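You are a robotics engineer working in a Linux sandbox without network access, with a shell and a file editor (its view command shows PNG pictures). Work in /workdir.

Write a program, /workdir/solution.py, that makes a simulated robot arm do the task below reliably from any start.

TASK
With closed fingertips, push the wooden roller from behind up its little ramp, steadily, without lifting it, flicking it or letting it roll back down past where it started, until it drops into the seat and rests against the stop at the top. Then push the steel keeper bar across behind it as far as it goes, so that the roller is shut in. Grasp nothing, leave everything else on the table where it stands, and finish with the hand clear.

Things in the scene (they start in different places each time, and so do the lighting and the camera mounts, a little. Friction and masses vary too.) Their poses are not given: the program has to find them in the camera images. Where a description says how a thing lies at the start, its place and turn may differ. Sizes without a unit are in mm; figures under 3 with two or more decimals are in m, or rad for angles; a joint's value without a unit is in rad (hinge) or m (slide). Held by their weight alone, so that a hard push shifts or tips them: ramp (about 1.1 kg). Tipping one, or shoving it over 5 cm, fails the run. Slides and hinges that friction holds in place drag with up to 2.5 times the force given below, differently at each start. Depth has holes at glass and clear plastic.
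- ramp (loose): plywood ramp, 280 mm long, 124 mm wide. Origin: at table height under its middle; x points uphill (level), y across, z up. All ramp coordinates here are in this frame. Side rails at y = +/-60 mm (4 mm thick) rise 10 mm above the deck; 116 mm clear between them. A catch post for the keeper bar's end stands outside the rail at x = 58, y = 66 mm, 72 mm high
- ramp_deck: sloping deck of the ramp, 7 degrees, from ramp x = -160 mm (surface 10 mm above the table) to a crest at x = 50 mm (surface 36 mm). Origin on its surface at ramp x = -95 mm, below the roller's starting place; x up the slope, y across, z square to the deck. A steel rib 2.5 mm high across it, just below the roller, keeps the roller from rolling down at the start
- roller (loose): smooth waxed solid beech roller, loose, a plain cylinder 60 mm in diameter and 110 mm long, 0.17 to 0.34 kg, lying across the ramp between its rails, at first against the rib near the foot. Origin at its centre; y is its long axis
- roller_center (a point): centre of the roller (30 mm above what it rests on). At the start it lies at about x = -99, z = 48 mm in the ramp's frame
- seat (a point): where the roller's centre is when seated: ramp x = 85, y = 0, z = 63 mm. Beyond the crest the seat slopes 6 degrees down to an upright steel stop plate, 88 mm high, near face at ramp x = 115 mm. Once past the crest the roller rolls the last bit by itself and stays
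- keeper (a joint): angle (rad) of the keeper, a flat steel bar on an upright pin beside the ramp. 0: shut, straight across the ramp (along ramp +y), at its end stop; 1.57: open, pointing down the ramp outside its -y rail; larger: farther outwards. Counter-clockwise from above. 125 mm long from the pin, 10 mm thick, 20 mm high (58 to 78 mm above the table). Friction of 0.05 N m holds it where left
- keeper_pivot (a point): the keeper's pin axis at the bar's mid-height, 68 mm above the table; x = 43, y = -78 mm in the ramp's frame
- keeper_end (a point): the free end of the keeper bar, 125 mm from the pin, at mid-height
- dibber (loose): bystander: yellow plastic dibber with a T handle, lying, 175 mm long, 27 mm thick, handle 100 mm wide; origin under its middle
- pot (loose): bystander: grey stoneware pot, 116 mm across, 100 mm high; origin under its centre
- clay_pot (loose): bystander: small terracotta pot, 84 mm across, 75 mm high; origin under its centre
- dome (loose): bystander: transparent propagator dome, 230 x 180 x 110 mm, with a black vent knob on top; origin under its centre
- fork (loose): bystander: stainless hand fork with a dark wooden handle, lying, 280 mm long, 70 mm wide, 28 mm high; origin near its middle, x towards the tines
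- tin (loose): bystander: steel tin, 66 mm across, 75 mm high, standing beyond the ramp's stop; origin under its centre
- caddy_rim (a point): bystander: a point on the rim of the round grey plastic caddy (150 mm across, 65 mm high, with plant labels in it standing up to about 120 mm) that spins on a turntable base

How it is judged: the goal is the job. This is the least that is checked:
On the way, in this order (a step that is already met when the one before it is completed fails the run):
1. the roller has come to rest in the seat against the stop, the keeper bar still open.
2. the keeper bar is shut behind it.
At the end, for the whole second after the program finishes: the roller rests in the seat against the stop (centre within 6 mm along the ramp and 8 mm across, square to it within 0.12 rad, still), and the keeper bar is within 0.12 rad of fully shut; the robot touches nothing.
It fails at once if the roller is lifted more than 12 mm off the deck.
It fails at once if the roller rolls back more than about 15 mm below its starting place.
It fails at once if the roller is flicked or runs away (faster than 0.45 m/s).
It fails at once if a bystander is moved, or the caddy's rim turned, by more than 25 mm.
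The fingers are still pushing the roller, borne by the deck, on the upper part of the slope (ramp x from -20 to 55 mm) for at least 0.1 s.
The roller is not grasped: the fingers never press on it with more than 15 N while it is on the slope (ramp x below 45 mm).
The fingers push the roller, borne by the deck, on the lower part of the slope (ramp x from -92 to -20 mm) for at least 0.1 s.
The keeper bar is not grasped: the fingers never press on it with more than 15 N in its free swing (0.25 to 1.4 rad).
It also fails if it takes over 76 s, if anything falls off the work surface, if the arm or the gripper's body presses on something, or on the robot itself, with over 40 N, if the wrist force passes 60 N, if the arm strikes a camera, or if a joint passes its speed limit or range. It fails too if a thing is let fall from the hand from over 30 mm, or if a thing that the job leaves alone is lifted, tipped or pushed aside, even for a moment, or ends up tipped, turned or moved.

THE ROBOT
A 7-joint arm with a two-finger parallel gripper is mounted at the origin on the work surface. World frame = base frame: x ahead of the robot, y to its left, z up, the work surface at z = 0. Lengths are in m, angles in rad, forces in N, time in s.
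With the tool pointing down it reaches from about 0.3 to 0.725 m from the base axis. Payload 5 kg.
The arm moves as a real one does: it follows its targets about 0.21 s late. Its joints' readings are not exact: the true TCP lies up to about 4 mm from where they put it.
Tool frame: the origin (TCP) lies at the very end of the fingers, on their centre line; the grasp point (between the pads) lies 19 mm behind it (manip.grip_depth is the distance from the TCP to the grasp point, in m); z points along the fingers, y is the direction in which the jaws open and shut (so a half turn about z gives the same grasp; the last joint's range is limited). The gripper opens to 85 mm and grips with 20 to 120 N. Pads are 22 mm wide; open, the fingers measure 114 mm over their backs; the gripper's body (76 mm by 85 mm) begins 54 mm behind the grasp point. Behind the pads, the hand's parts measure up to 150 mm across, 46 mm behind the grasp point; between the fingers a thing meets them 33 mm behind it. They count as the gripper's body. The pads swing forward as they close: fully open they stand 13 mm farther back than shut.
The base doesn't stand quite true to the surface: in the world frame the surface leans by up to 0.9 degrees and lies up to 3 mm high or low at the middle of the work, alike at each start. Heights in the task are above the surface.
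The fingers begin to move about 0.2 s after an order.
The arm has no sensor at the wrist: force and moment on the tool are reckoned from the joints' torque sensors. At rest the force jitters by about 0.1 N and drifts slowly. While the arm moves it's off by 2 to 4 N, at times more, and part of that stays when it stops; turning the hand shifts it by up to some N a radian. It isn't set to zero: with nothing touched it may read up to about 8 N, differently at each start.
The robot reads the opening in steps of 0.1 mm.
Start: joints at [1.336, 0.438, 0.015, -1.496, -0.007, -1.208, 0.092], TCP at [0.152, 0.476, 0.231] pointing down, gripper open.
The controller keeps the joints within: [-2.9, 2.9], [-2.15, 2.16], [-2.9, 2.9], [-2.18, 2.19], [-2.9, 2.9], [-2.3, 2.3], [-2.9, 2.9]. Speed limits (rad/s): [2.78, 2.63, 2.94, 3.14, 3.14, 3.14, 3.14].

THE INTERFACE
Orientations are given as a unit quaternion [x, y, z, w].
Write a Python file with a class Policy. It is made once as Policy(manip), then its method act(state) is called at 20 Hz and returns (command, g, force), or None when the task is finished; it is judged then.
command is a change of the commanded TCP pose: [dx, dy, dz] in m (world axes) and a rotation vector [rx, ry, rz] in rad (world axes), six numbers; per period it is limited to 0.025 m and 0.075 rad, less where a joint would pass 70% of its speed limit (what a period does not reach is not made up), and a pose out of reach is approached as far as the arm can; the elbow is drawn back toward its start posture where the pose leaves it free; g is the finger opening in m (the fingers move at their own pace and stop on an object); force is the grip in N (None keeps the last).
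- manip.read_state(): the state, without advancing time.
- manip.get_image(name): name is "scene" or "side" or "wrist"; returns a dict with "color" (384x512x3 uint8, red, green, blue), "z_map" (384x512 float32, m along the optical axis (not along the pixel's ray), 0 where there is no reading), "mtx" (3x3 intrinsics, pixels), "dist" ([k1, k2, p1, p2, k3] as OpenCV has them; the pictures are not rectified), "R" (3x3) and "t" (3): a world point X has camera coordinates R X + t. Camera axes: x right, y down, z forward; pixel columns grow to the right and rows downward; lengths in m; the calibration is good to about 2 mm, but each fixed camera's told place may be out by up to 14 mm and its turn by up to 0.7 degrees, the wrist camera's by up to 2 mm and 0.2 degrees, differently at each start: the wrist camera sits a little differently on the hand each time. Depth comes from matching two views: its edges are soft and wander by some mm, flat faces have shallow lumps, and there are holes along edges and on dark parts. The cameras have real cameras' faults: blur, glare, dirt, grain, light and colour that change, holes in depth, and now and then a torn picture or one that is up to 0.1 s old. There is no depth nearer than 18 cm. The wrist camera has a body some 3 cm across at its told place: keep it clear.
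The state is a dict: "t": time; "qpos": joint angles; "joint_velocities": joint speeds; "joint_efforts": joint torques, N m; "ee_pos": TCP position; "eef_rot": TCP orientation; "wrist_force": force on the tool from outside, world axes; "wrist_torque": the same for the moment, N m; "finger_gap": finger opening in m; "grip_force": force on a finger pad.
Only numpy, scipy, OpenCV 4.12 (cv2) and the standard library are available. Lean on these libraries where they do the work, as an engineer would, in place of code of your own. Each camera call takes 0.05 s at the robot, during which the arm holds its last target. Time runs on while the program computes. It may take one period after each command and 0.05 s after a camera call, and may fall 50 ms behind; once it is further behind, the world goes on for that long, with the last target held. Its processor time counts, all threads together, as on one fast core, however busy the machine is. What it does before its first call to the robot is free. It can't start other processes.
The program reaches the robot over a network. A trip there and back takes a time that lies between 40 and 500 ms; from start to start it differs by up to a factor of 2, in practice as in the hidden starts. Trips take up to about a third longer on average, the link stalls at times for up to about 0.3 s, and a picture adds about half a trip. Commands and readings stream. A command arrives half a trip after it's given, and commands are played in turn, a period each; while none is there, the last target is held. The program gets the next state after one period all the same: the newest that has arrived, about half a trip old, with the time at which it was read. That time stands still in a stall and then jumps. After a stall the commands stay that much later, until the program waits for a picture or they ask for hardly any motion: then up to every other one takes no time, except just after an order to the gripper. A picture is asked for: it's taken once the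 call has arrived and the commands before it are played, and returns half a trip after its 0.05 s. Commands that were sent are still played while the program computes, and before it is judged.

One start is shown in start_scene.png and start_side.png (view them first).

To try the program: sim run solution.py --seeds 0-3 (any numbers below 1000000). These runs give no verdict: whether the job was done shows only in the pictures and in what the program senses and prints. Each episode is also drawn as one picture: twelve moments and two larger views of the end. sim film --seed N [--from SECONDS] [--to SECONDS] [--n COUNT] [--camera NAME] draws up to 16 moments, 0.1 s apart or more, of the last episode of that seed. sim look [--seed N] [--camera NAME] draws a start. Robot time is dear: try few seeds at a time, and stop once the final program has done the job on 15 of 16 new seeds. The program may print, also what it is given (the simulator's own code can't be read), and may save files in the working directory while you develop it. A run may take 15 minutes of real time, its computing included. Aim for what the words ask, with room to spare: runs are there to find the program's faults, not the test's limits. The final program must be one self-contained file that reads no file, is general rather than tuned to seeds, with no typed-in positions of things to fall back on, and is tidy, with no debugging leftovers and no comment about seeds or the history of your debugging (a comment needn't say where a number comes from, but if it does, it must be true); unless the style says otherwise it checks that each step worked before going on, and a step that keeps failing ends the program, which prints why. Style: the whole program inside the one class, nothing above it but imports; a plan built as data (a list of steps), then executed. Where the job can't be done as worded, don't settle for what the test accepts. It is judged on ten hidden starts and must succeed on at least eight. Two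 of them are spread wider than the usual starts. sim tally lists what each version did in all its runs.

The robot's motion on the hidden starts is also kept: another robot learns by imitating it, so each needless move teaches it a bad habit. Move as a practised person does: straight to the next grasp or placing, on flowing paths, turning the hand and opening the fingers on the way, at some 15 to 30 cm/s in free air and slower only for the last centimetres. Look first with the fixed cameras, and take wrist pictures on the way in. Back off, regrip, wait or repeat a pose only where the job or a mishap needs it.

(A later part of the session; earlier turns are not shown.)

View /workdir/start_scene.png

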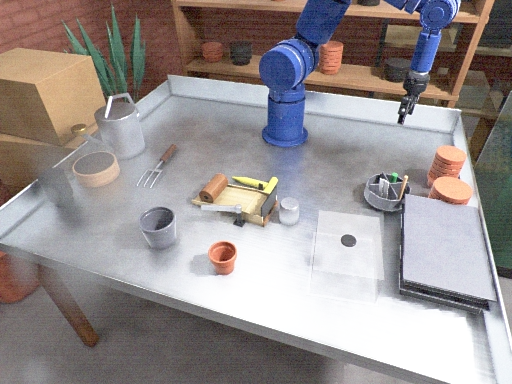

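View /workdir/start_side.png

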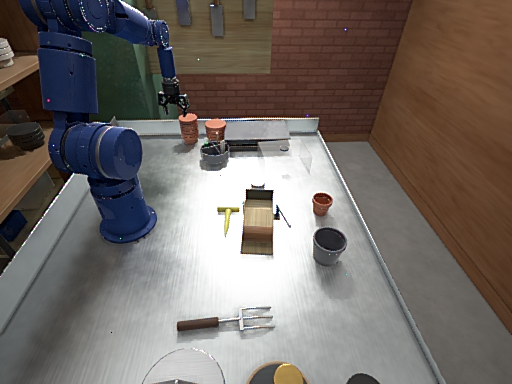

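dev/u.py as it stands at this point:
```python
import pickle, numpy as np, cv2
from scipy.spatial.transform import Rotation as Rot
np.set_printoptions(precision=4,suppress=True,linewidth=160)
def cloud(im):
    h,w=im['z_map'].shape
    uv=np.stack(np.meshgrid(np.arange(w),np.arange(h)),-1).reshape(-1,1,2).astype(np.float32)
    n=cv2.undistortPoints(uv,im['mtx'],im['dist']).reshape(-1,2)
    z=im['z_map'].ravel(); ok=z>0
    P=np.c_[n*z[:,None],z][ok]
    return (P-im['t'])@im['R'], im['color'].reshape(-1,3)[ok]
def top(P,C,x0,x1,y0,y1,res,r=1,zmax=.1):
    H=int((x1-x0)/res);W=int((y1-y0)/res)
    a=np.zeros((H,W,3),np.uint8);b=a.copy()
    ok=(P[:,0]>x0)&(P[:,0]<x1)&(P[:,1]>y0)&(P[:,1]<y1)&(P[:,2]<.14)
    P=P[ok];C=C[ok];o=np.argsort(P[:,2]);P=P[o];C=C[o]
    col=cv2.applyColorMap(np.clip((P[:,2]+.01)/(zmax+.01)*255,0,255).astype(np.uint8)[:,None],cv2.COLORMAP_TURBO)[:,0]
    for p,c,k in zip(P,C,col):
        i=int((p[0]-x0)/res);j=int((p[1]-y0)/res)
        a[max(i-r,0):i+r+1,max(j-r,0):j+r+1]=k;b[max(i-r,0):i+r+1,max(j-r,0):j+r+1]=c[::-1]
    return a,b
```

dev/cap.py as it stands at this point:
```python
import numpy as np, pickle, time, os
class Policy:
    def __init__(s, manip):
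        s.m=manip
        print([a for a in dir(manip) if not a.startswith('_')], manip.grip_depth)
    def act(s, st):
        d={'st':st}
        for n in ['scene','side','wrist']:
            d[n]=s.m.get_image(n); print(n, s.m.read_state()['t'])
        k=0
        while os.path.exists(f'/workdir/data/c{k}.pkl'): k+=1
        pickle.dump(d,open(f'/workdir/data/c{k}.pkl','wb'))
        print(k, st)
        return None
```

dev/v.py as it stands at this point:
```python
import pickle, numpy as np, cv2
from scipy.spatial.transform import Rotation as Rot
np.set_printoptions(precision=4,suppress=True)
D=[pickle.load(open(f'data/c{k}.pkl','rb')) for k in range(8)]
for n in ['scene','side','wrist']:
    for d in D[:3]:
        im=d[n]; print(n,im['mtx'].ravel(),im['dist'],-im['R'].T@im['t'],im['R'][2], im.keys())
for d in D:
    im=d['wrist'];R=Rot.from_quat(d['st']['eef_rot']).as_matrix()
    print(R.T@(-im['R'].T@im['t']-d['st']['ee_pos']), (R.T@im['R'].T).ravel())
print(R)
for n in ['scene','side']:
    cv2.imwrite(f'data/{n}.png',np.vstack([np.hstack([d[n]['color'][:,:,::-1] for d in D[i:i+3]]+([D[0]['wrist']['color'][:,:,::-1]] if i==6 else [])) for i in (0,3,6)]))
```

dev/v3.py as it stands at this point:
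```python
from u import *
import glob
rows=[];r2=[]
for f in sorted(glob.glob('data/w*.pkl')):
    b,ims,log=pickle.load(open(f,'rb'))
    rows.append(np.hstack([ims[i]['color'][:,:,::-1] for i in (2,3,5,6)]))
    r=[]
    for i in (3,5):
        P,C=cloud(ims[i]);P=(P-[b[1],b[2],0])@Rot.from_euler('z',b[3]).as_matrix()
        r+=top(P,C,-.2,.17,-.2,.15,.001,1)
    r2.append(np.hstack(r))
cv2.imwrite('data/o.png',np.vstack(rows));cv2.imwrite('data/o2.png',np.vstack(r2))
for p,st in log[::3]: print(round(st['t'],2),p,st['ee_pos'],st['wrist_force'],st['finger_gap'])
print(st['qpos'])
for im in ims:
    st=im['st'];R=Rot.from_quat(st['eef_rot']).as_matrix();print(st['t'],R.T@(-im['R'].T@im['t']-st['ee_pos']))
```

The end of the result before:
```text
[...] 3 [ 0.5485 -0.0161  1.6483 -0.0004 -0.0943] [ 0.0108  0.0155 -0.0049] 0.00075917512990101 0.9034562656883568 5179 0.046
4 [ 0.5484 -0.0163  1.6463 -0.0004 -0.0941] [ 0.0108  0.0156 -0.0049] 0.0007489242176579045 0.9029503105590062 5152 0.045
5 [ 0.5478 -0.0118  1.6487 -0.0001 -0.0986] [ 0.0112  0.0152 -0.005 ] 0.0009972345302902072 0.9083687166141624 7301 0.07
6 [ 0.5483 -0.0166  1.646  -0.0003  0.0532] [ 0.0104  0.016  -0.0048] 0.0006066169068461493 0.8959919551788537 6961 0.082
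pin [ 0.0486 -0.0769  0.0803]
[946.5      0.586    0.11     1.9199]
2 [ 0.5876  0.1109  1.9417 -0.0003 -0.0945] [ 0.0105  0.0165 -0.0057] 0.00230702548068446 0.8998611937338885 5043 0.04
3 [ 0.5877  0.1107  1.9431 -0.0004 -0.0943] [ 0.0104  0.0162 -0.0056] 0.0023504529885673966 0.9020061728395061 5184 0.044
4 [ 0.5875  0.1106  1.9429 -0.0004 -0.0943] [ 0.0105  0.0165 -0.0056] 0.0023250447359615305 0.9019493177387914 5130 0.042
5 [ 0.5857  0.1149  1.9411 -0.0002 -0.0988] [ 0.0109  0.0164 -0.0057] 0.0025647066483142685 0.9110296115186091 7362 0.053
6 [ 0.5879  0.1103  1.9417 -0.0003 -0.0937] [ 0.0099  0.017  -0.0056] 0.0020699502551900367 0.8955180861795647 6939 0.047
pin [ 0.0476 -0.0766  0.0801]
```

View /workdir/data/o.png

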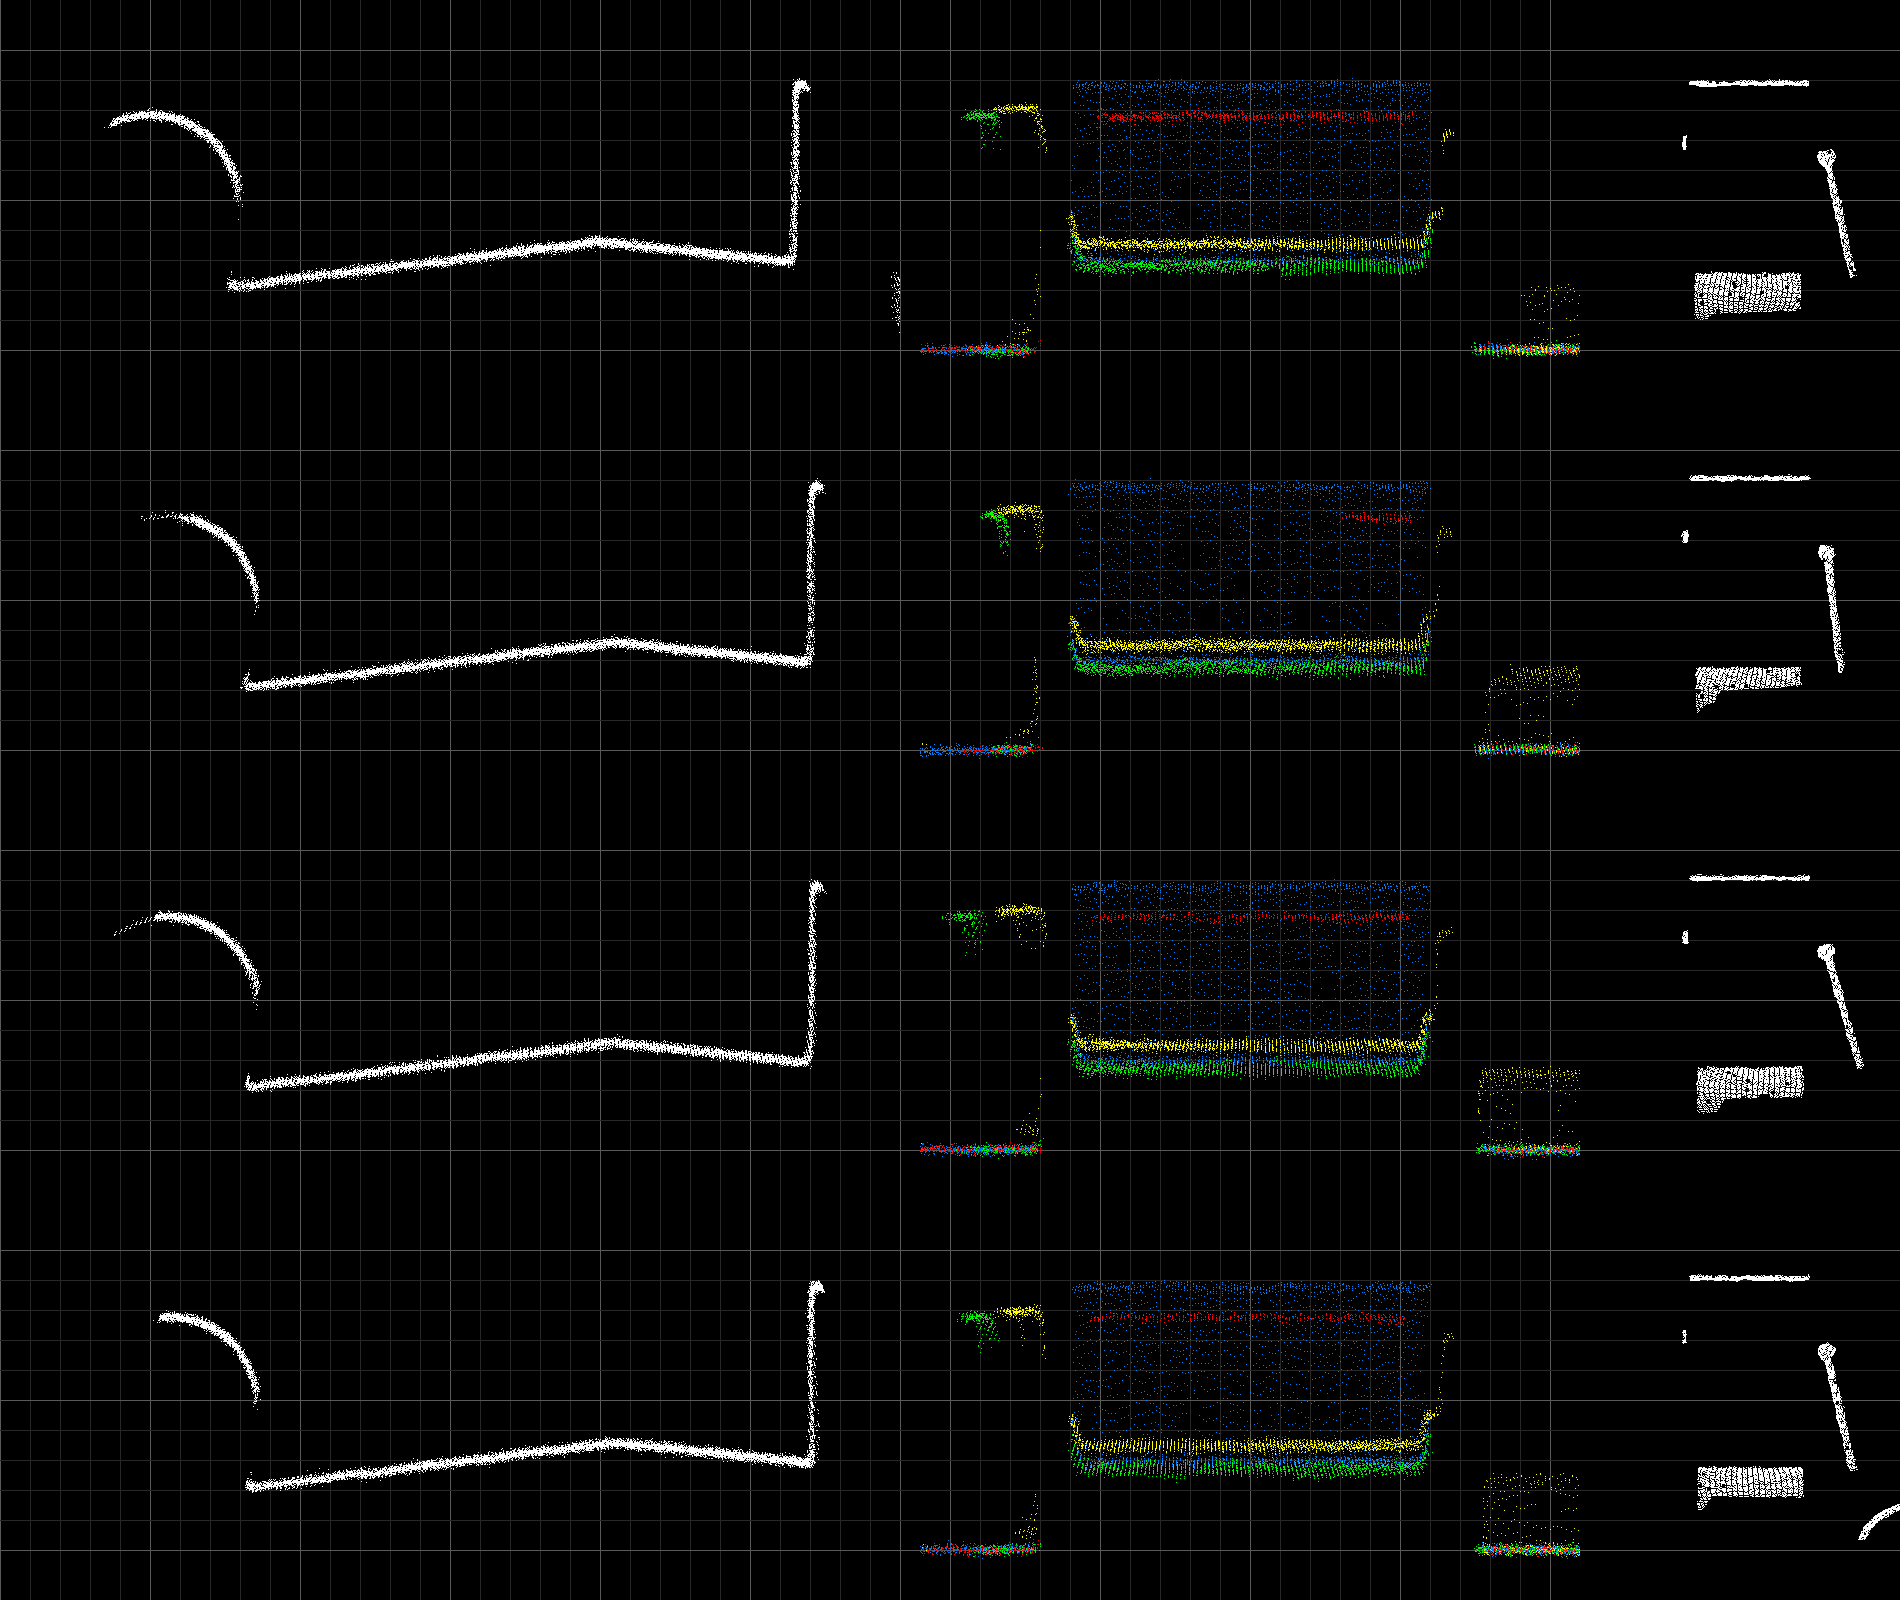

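```bash
cd /workdir; cat > solution.py <<'E'
import cv2
import numpy as np
from scipy.optimize import least_squares
from scipy.spatial.transform import Rotation


class Policy:
    """Push the roller up its ramp into the seat, then push the keeper bar shut behind it.

    The fixed cameras find the ramp roughly and the wrist camera measures it on the way in.
    The hand stays shut and upright, tool x pointing uphill. Paths are given in the ramp's frame.
    """

    # The ramp and what is on it (m, rad; ramp frame).
    CREST_X, CREST_Z = 0.050, 0.036
    RISE, FALL = np.tan(np.radians(7)), np.tan(np.radians(6))
    STOP_X, STOP_Z = 0.115, 0.088
    RADIUS, START_X, SEAT_X = 0.030, -0.099, 0.085
    PIVOT = np.array([0.043, -0.078])
    BAR_HALF, BAR_LOW, BAR_TOP = 0.005, 0.058, 0.078

    # The hand, and where its tip is when the wrist camera looks.
    FINGER_HALF = 0.011
    GRIP = 20.0
    VIEW_RAMP = (-0.045, -0.010, 0.240)
    VIEW_SEAT = (-0.015, -0.070, 0.160)
    VIEW_END = (0.000, 0.000, 0.170)

    # Speeds (m/s, rad/s) and forces (N).
    FAST, BRISK, NEAR, SWEEP, PUSH, TOUCH, CREEP = 0.28, 0.22, 0.12, 0.11, 0.07, 0.035, 0.008
    TURN = 1.0
    BLOCKED, AT_STOP = 12.0, 2.5

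    PERIOD = 0.05
    TRIES = 3

    # Height map for the fixed cameras.
    CELL, MAP_CORNER, MAP_SHAPE, TEMPLATE_HALF = 0.008, np.array([0.05, -0.65]), (120, 162), 24

    def __init__(self, manip):
        self.manip = manip
        self.plan = [
            {"name": "find the ramp", "do": self._survey, "check": self._check_found},
            {"name": "measure the ramp", "do": self._fly_in, "check": self._check_ready},
            {"name": "push the roller into the seat", "do": self._push_roller, "check": self._check_seated},
            {"name": "shut the keeper", "do": self._shut_keeper, "check": self._check_shut},
        ]
        self.templates = [(yaw, self._template(yaw)) for yaw in np.radians(np.arange(0, 360, 5))]
        self.state = None
        self.target, self.attitude = None, None      # commanded TCP pose
        self.match = 0.0                             # quality of the fixed cameras' find
        self.table = np.zeros(3)                     # z = table . (x, y, 1)
        self.ramp = None                             # x, y, yaw
        self.roller_x, self.roller_skew = None, None
        self.keeper = None
        self.obstacles = np.empty((0, 3))            # world points on tall things beside the ramp
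        self.commands = self._execute()

    def act(self, state):
        self.state = state
        motion = next(self.commands, None)
        return None if motion is None else (motion, 0.0, self.GRIP)

    def _execute(self):
        """Run the plan. A check returns what is wrong, or None."""
        self.target = np.array(self.state["ee_pos"])
        self.attitude = Rotation.from_quat(self.state["eef_rot"])
        for step in self.plan:
            for _ in range(self.TRIES):
                yield from step["do"]()
                fault = step["check"]()
                if fault is None:
                    break
                print(f"{step['name']}: {fault}")
            else:
                print(f"Stopped: could not {step['name']} in {self.TRIES} tries: {fault}.")
                return
        print(f"Done: roller {1000 * (self.roller_x - self.SEAT_X):+.1f} mm from the seat, "
              f"keeper at {self.keeper:.3f} rad.")

    # ------------------------------------------------------------------ steps

    def _survey(self):
        """Match the ramp's outline against the fixed cameras' height maps."""
        layers = sum(self._height_layers(self._cloud(name)) for name in ("scene", "side"))
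        self.match = -np.inf
        for yaw, template in self.templates:
            _, score, _, (col, row) = cv2.minMaxLoc(cv2.matchTemplate(layers, template, cv2.TM_CCORR))
            score /= 2 * template.max(axis=2).sum()
            if score > self.match:
                place = self.MAP_CORNER + (np.array([row, col]) + self.TEMPLATE_HALF) * self.CELL
                self.match, self.ramp = score, np.r_[place, yaw]
        yield from ()

    def _fly_in(self):
        yield from self._move([(self.VIEW_RAMP, self.FAST)])
        yield from self._hold(2)

    def _push_roller(self):
        """Come down behind the roller, push it past the crest and rise towards the keeper."""
        behind, crest, last = self.roller_x - 0.014, self.CREST_X, self.CREST_X + 0.018
        entry = self._tip_for_roller(behind)
        above = entry + (0, 0, 0.050)
        descent = self._curve(self._here(), (entry[0], 0, self._here()[2] - 0.050), above, self.BRISK)
        descent += [(entry, self.NEAR)]
        push = [(self._tip_for_roller(self.roller_x + 0.006), self.TOUCH),
                (self._tip_for_roller(crest), self.PUSH),
                (self._tip_for_roller(last), self.PUSH)]
        top = push[-1][0] + (-0.006, 0, 0.025)
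        rise = [(top, self.NEAR)] + self._curve(top, top + (-0.012, 0, 0.060), self.VIEW_SEAT, self.BRISK)
        if not (yield from self._move(descent + push + rise, self.BLOCKED)):
            # Go back the same way, so that the roller is let down gently onto its rib.
            back = [(entry, self.TOUCH)] if self._here()[2] < self.BAR_TOP else []
            yield from self._move(back + [(above + (0, 0, 0.030), self.NEAR), (self.VIEW_RAMP, self.BRISK)])
        yield from self._hold(2)

    def _shut_keeper(self):
        """Come down outside the bar, sweep it round, feel for its end stop and lift away."""
        touch, gap = self.BAR_HALF + self.FINGER_HALF, 0.012
        reach = self._free_reach(touch + gap)
        entry = self._tip_for_keeper(self.keeper, reach, touch + gap)
        above = entry + (0, 0, 0.040)
        path = self._curve(self._here(), (*entry[:2], self._here()[2]), above, self.BRISK)
        path += [(entry, self.NEAR), (self._tip_for_keeper(self.keeper, reach, touch), 2 * self.TOUCH)]
        path += [(self._tip_for_keeper(angle, reach, touch), self.SWEEP if angle > 0.2 else self.TOUCH)
                 for angle in np.arange(self.keeper, 0.05, -0.04)]
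        path += [(self._tip_for_keeper(0, reach, touch + 0.004), self.TOUCH),
                 (self._tip_for_keeper(0, reach, touch - 0.004), self.CREEP)]
        yield from self._move(path, self.BLOCKED)
        clear = self._here() + (-0.008, 0, 0.004)
        yield from self._move([(clear, self.PUSH)]
                              + self._curve(clear, clear + (-0.010, 0, 0.050), self.VIEW_END, self.BRISK))
        yield from self._hold(2)

    # ----------------------------------------------------------------- checks

    def _check_found(self):
        return None if self.match > 0.35 else "nothing like the ramp is in the fixed cameras' view"

    def _check_ready(self):
        if not self._inspect():
            return "the wrist camera does not make out the ramp and roller"
        if self.keeper is None:
            return "the keeper bar is not to be seen"
        if self.keeper < 1.3:
            return "the keeper bar is in the roller's way"
        if self.state["finger_gap"] > 0.003:
            return "the fingers are not shut"
        return None

    def _check_seated(self):
        if not self._inspect():
            return "the wrist camera does not make out the ramp and roller"
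        if abs(self.roller_x - self.SEAT_X) > 0.005 or abs(self.roller_skew) > 0.08:
            return f"the roller lies at x = {1000 * self.roller_x:.0f} mm, {self.roller_skew:.2f} rad askew"
        return None

    def _check_shut(self):
        fault = self._check_seated()
        if fault is None and self.keeper > 0.05:
            return f"the keeper stands at {self.keeper:.2f} rad"
        return fault

    # --------------------------------------------------------------- geometry

    def _deck(self, x):
        return self.CREST_Z + (x - self.CREST_X) * np.where(x < self.CREST_X, self.RISE, -self.FALL)

    def _frame(self, ramp):
        """Axes (as columns) and origin of a ramp at (x, y, yaw) on the table."""
        x, y, yaw = ramp
        up = np.r_[-self.table[:2], 1.0]
        ahead = np.array([np.cos(yaw), np.sin(yaw), self.table[:2] @ (np.cos(yaw), np.sin(yaw))])
        axes = np.c_[ahead, np.cross(up, ahead), up]
        return axes / np.linalg.norm(axes, axis=0), np.array([x, y, self.table @ (x, y, 1.0)])

    def _local(self, points, ramp=None):
        axes, origin = self._frame(self.ramp if ramp is None else ramp)
        return (points - origin) @ axes

    def _here(self):
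        return self._local(self.target)

    def _tip_for_roller(self, x):
        """The tip's place when the fingers' flat side touches a roller at x, level with its axis."""
        return np.array([x - self.RADIUS - self.FINGER_HALF, 0.0, self._deck(x) + self.RADIUS - 0.009])

    def _tip_for_keeper(self, angle, reach, offset):
        """The tip's place `reach` along the bar and `offset` behind its centre line."""
        along, push = np.array([-np.sin(angle), np.cos(angle)]), np.array([np.cos(angle), np.sin(angle)])
        return np.r_[self.PIVOT + reach * along - offset * push, self.BAR_LOW]

    def _free_reach(self, offset):
        """How far out along the bar the fingers can come down with room to the bystanders."""
        obstacles = self._local(self.obstacles)[:, :2]
        reaches = np.arange(0.095, 0.050, -0.005)
        room = [np.linalg.norm(obstacles - self._tip_for_keeper(self.keeper, reach, offset)[:2], axis=1)
                .min(initial=0.050) for reach in reaches]
        return reaches[np.argmax(room)]

    # ----------------------------------------------------------------- motion

    @staticmethod
    def _curve(start, corner, end, speed):
        """Waypoints of a quadratic Bezier curve."""
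        start, corner, end = map(np.asarray, (start, corner, end))
        return [((1 - u) ** 2 * start + 2 * u * (1 - u) * corner + u ** 2 * end, speed)
                for u in np.linspace(0.1, 1.0, 10)]

    def _trajectory(self, path):
        """World positions, one a period, through (point, speed) waypoints, blended by smoothing in time."""
        axes, origin = self._frame(self.ramp)
        points = np.array([self.target] + [origin + axes @ point for point, _ in path])
        legs = np.linalg.norm(np.diff(points, axis=0), axis=1) / [speed for _, speed in path]
        times = np.r_[0.0, np.cumsum(legs)]
        window = np.hanning(11)[1:-1]
        margin = (len(window) - 1) * self.PERIOD
        clock = np.arange(self.PERIOD - margin, times[-1] + margin + self.PERIOD, self.PERIOD)
        return np.column_stack([np.convolve(np.interp(clock, times, axis), window / window.sum(), "valid")
                                for axis in points.T])

    def _move(self, path, force_limit=np.inf):
        """Follow a path, lining the hand up with the ramp on the way. Returns False if blocked."""
        positions = self._trajectory(path)
        goal = Rotation.from_euler("xz", (np.pi, self.ramp[2]))
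        turn = (goal * self.attitude.inv()).as_rotvec()
        turn_periods = max(min(len(positions), 40), int(np.linalg.norm(turn) / (self.TURN * self.PERIOD) * np.pi / 2))
        shares = -np.diff(np.cos(np.linspace(0, np.pi, turn_periods + 1))) / 2
        unloaded = np.array(self.state["wrist_force"])
        for i in range(max(len(positions), turn_periods)):
            if np.linalg.norm(self.state["wrist_force"] - unloaded) > force_limit:
                return False
            position = positions[min(i, len(positions) - 1)]
            spin = turn * (shares[i] if i < turn_periods else 0.0)
            shift, self.target = position - self.target, position
            self.attitude = Rotation.from_rotvec(spin) * self.attitude
            yield np.r_[shift, spin]
        return True

    @staticmethod
    def _hold(periods):
        for _ in range(periods):
            yield np.zeros(6)

    # ----------------------------------------------------------------- vision

    def _cloud(self, camera):
        """World points from a new picture; the wrist camera's are thinned and rid of soft edges."""
        image = self.manip.get_image(camera)
        depth, stride = image["z_map"], 1
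        valid = (depth > 0) & (depth < 1.8)
        if camera == "wrist":
            near, far = cv2.erode(depth, None), cv2.dilate(depth, None)
            valid, stride = (near > 0) & (far - near < 0.04 * depth), 2
        rows, cols = stride * np.array(np.nonzero(valid[::stride, ::stride]))
        if len(rows) == 0:
            return np.empty((0, 3))
        pixels = np.c_[cols, rows].astype(np.float32)[:, None]
        rays = cv2.convertPointsToHomogeneous(cv2.undistortPoints(pixels, image["mtx"], np.array(image["dist"])))
        return (rays[:, 0] * depth[rows, cols, None] - image["t"]) @ image["R"]

    @staticmethod
    def _fit_table(points, bands):
        """The plane z = c . (x, y, 1) through the work surface, or None if too little of it is seen."""
        x, y, z = points[::5].T
        low = (abs(z) < 0.04) & (x > 0.2) & (x < 0.85) & (abs(y) < 0.45)
        if low.sum() < 200:
            return None
        basis, z = np.c_[x, y, np.ones_like(x)][low], z[low]
        plane = np.array([0.0, 0.0, np.median(z)])
        for band in bands:
            on = abs(z - basis @ plane) < band
            plane = np.linalg.lstsq(basis[on], z[on], rcond=None)[0]
        return plane

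    def _height_layers(self, points):
        """Three masks seen from above: bare table, deck height, and roller or stop height."""
        top = np.full(self.MAP_SHAPE, -1.0)
        table = self._fit_table(points, (0.020, 0.010, 0.006, 0.004))
        if table is not None:
            height = points[:, 2] - points[:, :2] @ table[:2] - table[2]
            cells = np.rint((points[:, :2] - self.MAP_CORNER) / self.CELL).astype(int)
            inside = (cells >= 0).all(axis=1) & (cells < self.MAP_SHAPE).all(axis=1) & (height < 0.15)
            np.maximum.at(top, tuple(cells[inside].T), height[inside])
        layer = np.digitize(top, (-0.020, 0.013, 0.052, 0.100))
        return (layer[..., None] == (1, 2, 3)).astype(np.float32)

    def _template(self, yaw):
        """Weights on the three height layers for a ramp turned by yaw, the roller at its foot."""
        u, v = (np.indices((2 * self.TEMPLATE_HALF + 1,) * 2) - self.TEMPLATE_HALF) * self.CELL
        x, side = u * np.cos(yaw) + v * np.sin(yaw), abs(v * np.cos(yaw) - u * np.sin(yaw))
        around = (x > -0.18) & (x < 0.12) & (side < 0.095) & ((x < -0.14) | (side > 0.068))
        deck = (x > -0.06) & (x < 0.10) & (side < 0.060)
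        roller = (abs(x - self.START_X) < 0.024) & (side < 0.055)
        stop = (abs(x - self.STOP_X - 0.003) < 0.008) & (side < 0.060)
        weights = np.zeros(u.shape + (3,), np.float32)
        weights[around], weights[deck], weights[roller | stop] = (0.5, -0.5, -0.3), (-1, 1, -1), (-1, -0.5, 2)
        return weights

    def _inspect(self):
        """Measure ramp, roller and keeper in a wrist picture, taking another if it is spoilt."""
        return any(self._measure(self._cloud("wrist")) for _ in range(self.TRIES))

    def _measure(self, points):
        table = self._fit_table(points, (0.010, 0.005, 0.003, 0.002))
        if table is None:
            return False
        self.table = table
        x, y, z = self._local(points).T
        near = points[(z > 0.014) & (z < 0.100) & (abs(x) < 0.160) & (abs(y) < 0.100)][::2]
        if len(near) < 800:
            return False
        ramp, _ = self._fit_ramp(near, self.ramp, stop_depth=0.030, scale=0.006)
        roller = self._fit_roller(self._local(near, ramp))
        if roller is None:
            return False
        fixed = near[self._to_roller(self._local(near, ramp), *roller) > 0.004]
        ramp, misfit = self._fit_ramp(fixed, ramp, stop_depth=0.006, scale=0.0015)
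        local = self._local(points, ramp)
        roller = self._fit_roller(self._local(near, ramp))
        if roller is None or np.mean(abs(misfit) < 0.002) < 0.7:
            return False
        self.ramp, (self.roller_x, self.roller_skew) = ramp, roller
        keeper = self._fit_keeper(local[self._to_roller(local, *roller) > 0.004])
        if keeper is not None:
            self.keeper = keeper
        if self.keeper is not None:
            along, across = self._bar_coordinates(local, self.keeper)
            bar = (along > -0.020) & (along < 0.135) & (abs(across) < 0.018)
            tall = (local[:, 2] > 0.050) & (local[:, 1] < -0.085) & ~bar
            self.obstacles = np.vstack([self.obstacles, points[tall]])
        return True

    @staticmethod
    def _to_box(*excess):
        """Signed distance to a box, from how far the points lie beyond its faces along each axis."""
        excess = np.array(excess)
        return np.linalg.norm(np.maximum(excess, 0), axis=0) + np.minimum(excess.max(axis=0), 0)

    def _to_ramp(self, local, stop_depth):
        """Signed distance to the deck, rails, stop and keeper hub."""
        x, y, z = local.T
        length, width, over = abs(x + 0.020) - 0.140, abs(y) - 0.062, z - self._deck(x)
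        return np.min([
            self._to_box(length, width, over),
            self._to_box(length, abs(abs(y) - 0.060) - 0.002, over - 0.010),
            self._to_box(abs(x - self.STOP_X - stop_depth / 2) - stop_depth / 2, width, z - self.STOP_Z),
            self._to_box(np.hypot(x - self.PIVOT[0], y - self.PIVOT[1]) - 0.010, abs(z - 0.068) - 0.012),
        ], axis=0)

    def _to_roller(self, local, x, skew):
        """Signed distance to the roller lying on the deck at x."""
        ahead = local[:, 0] - x + skew * local[:, 1]
        above = local[:, 2] - self._deck(x) - self.RADIUS
        return self._to_box(np.hypot(ahead, above) - self.RADIUS, abs(local[:, 1]) - 0.058)

    def _fit_ramp(self, points, guess, stop_depth, scale):
        """Robust fit of the ramp's pose. A deep stop keeps a rough guess from settling on its far face."""
        def misfit(p):
            return self._to_ramp(self._local(points, p[:3]) - (0, 0, p[3]), stop_depth)

        fit = least_squares(misfit, np.r_[guess, 0.0], loss="cauchy", f_scale=scale,
                            x_scale=(1, 1, 10, 1), ftol=1e-4, max_nfev=15)
        return fit.x[:3], fit.fun

    def _fit_roller(self, local):
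        """The roller's x and skew, or None."""
        x, y, z = local.T
        raised = local[(abs(y) < 0.050) & (x < self.STOP_X - 0.005) & (z - self._deck(x) > 0.020)]
        places = np.arange(-0.120, 0.100, 0.004)
        votes = [np.sum(abs(self._to_roller(raised, place, 0.0)) < 0.003) for place in places]
        if max(votes) < 60:
            return None
        return least_squares(lambda p: self._to_roller(raised, *p), (places[np.argmax(votes)], 0.0),
                             loss="cauchy", f_scale=0.001, x_scale=(1, 20), max_nfev=15).x

    def _bar_coordinates(self, local, angle):
        x, y = (local[:, :2] - self.PIVOT).T
        return y * np.cos(angle) - x * np.sin(angle), -x * np.cos(angle) - y * np.sin(angle)

    def _fit_keeper(self, local):
        """The keeper's angle from the points on the bar's top face, or None."""
        x, y = (local[:, :2] - self.PIVOT).T
        reach, angle = np.hypot(x, y), np.arctan2(-x, y)
        top = (abs(local[:, 2] - self.BAR_TOP) < 0.003) & (reach > 0.030) & (reach < 0.125)
        reach, angle = reach[top], angle[top]
        on_bar = abs(angle - np.arange(-0.1, 2.6, 0.02)[:, None]) * reach < self.BAR_HALF + 0.002
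        best = on_bar[on_bar.sum(axis=1).argmax()]
        return np.average(angle[best], weights=reach[best] ** 2) if best.sum() >= 15 else None
E
cat > dev/wrap.py <<'E'
import sys
s=open('solution.py').read().replace('class Policy:','class Base:')+'''

import pickle
class Rec:
    def __init__(s,m): s.m=m; s.ims=[]
    def get_image(s,n):
        im=s.m.get_image(n); im['name']=n; im['st']=s.m.read_state(); s.ims.append(im); return im
class Policy(Base):
    def __init__(s,m):
        super().__init__(Rec(m)); s.log=[]; s.meas=[]
    def _measure(s,p):
        r=super()._measure(p)
        print('  look',r,np.round(s.ramp,4),s.roller_x and round(s.roller_x,4),s.roller_skew and round(s.roller_skew,3),s.keeper and round(s.keeper,3))
        s.meas.append((len(s.log),s.ramp.copy(),s.table.copy()))
        return r
    def _free_reach(s,o):
        r=super()._free_reach(o); print('  reach',round(r,3)); return r
    def act(s,st):
        r=super().act(st); s.log.append((s.target.copy(),st))
        if r is None:
            n=f'/workdir/data/r{int(s.meas[0][1][0]*200)}_{int(s.meas[0][1][1]*200)}.pkl'; print('  ',n,'match',round(float(s.match),2))
            pickle.dump((s.manip.ims,s.log,s.meas),open(n,'wb'))
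        return r
'''
open('dev/rec.py','w').write(s)
E
cat > dev/off.py <<'E'
import sys;sys.path.insert(0,'.')
from u import *
import glob,time
from solution import Policy
class M:
    def get_image(s,n): return s.d[n]
for f in sorted(glob.glob('data/w*.pkl')):
    b,ims,log=pickle.load(open(f,'rb'));m=M();p=Policy(m);m.d={'scene':ims[0],'side':ims[1]}
    t=time.time();list(p._survey());print(p.ramp,p.match,time.time()-t);r0=p.ramp
    for i in (2,3,4,5,6):
        p.ramp=r0;m.d['wrist']=ims[i];t=time.time();print(p._inspect(),p.ramp,np.array([p.roller_x,p.roller_skew,p.keeper,time.time()-t]),p._free_reach(.028))
E
python3 dev/off.py
```

```text
[ 0.466  -0.034   1.2217] 0.7026676 0.21885085105895996
True [ 0.4791 -0.0259  1.1964] [-0.0996 -0.0064  1.7775  0.0421] 0.095
True [ 0.4793 -0.0259  1.1992] [-0.0996 -0.0053  1.7692  0.0362] 0.095
True [ 0.4793 -0.0256  1.1993] [-0.0998 -0.0057  1.7676  0.0345] 0.095
True [ 0.4783 -0.0265  1.1931] [-0.0991  0.0025  1.7791  0.0359] 0.095
False [ 0.466  -0.034   1.2217] [-0.0991  0.0025  1.7791  0.0635] 0.095
[0.466 0.062 1.309] 0.65575415 0.25080323219299316
True [0.4681 0.0563 1.2512] [-0.0992  0.0093  1.6815  0.0313] 0.095
True [0.4684 0.0563 1.2546] [-0.0992  0.0022  1.6767  0.0287] 0.095
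True [0.4682 0.0563 1.2551] [-0.0994  0.0069  1.6789  0.0272] 0.095
True [0.4679 0.0556 1.2561] [-0.0988  0.0001  1.6757  0.0312] 0.095
False [0.466 0.062 1.309] [-0.0988  0.0001  1.6757  0.053 ] 0.095
[ 0.554  -0.018   1.6581] 0.71737874 0.2294461727142334
True [ 0.5481 -0.0109  1.6475] [-0.0991 -0.0007  1.8403  0.0274] 0.08499999999999999
True [ 0.5481 -0.0107  1.6464] [-0.0993  0.0099  1.8413  0.0273] 0.08499999999999999
True [ 0.548  -0.0109  1.6462] [-0.0991  0.0073  1.8437  0.0295] 0.08499999999999999
True [ 0.5478 -0.0121  1.6472] [-0.0983  0.0029  1.8399  0.0397] 0.09
False [ 0.554  -0.018   1.6581] [-0.0983  0.0029  1.8399  0.0654] 0.054999999999999966
[0.586  0.11   1.9199] 0.6829848 0.2240915298461914
True [0.5856 0.1158 1.9415] [-0.0995  0.004   1.7816  0.0277] 0.095
True [0.5857 0.1156 1.9401] [-0.0992  0.003   1.7792  0.0277] 0.095
True [0.5857 0.1156 1.9403] [-0.0992  0.008   1.7795  0.0279] 0.095
True [0.5857 0.1146 1.9388] [-0.0984  0.007   1.7747  0.0343] 0.095
False [0.586  0.11   1.9199] [-0.0984  0.007   1.7747  0.0365] 0.095
```

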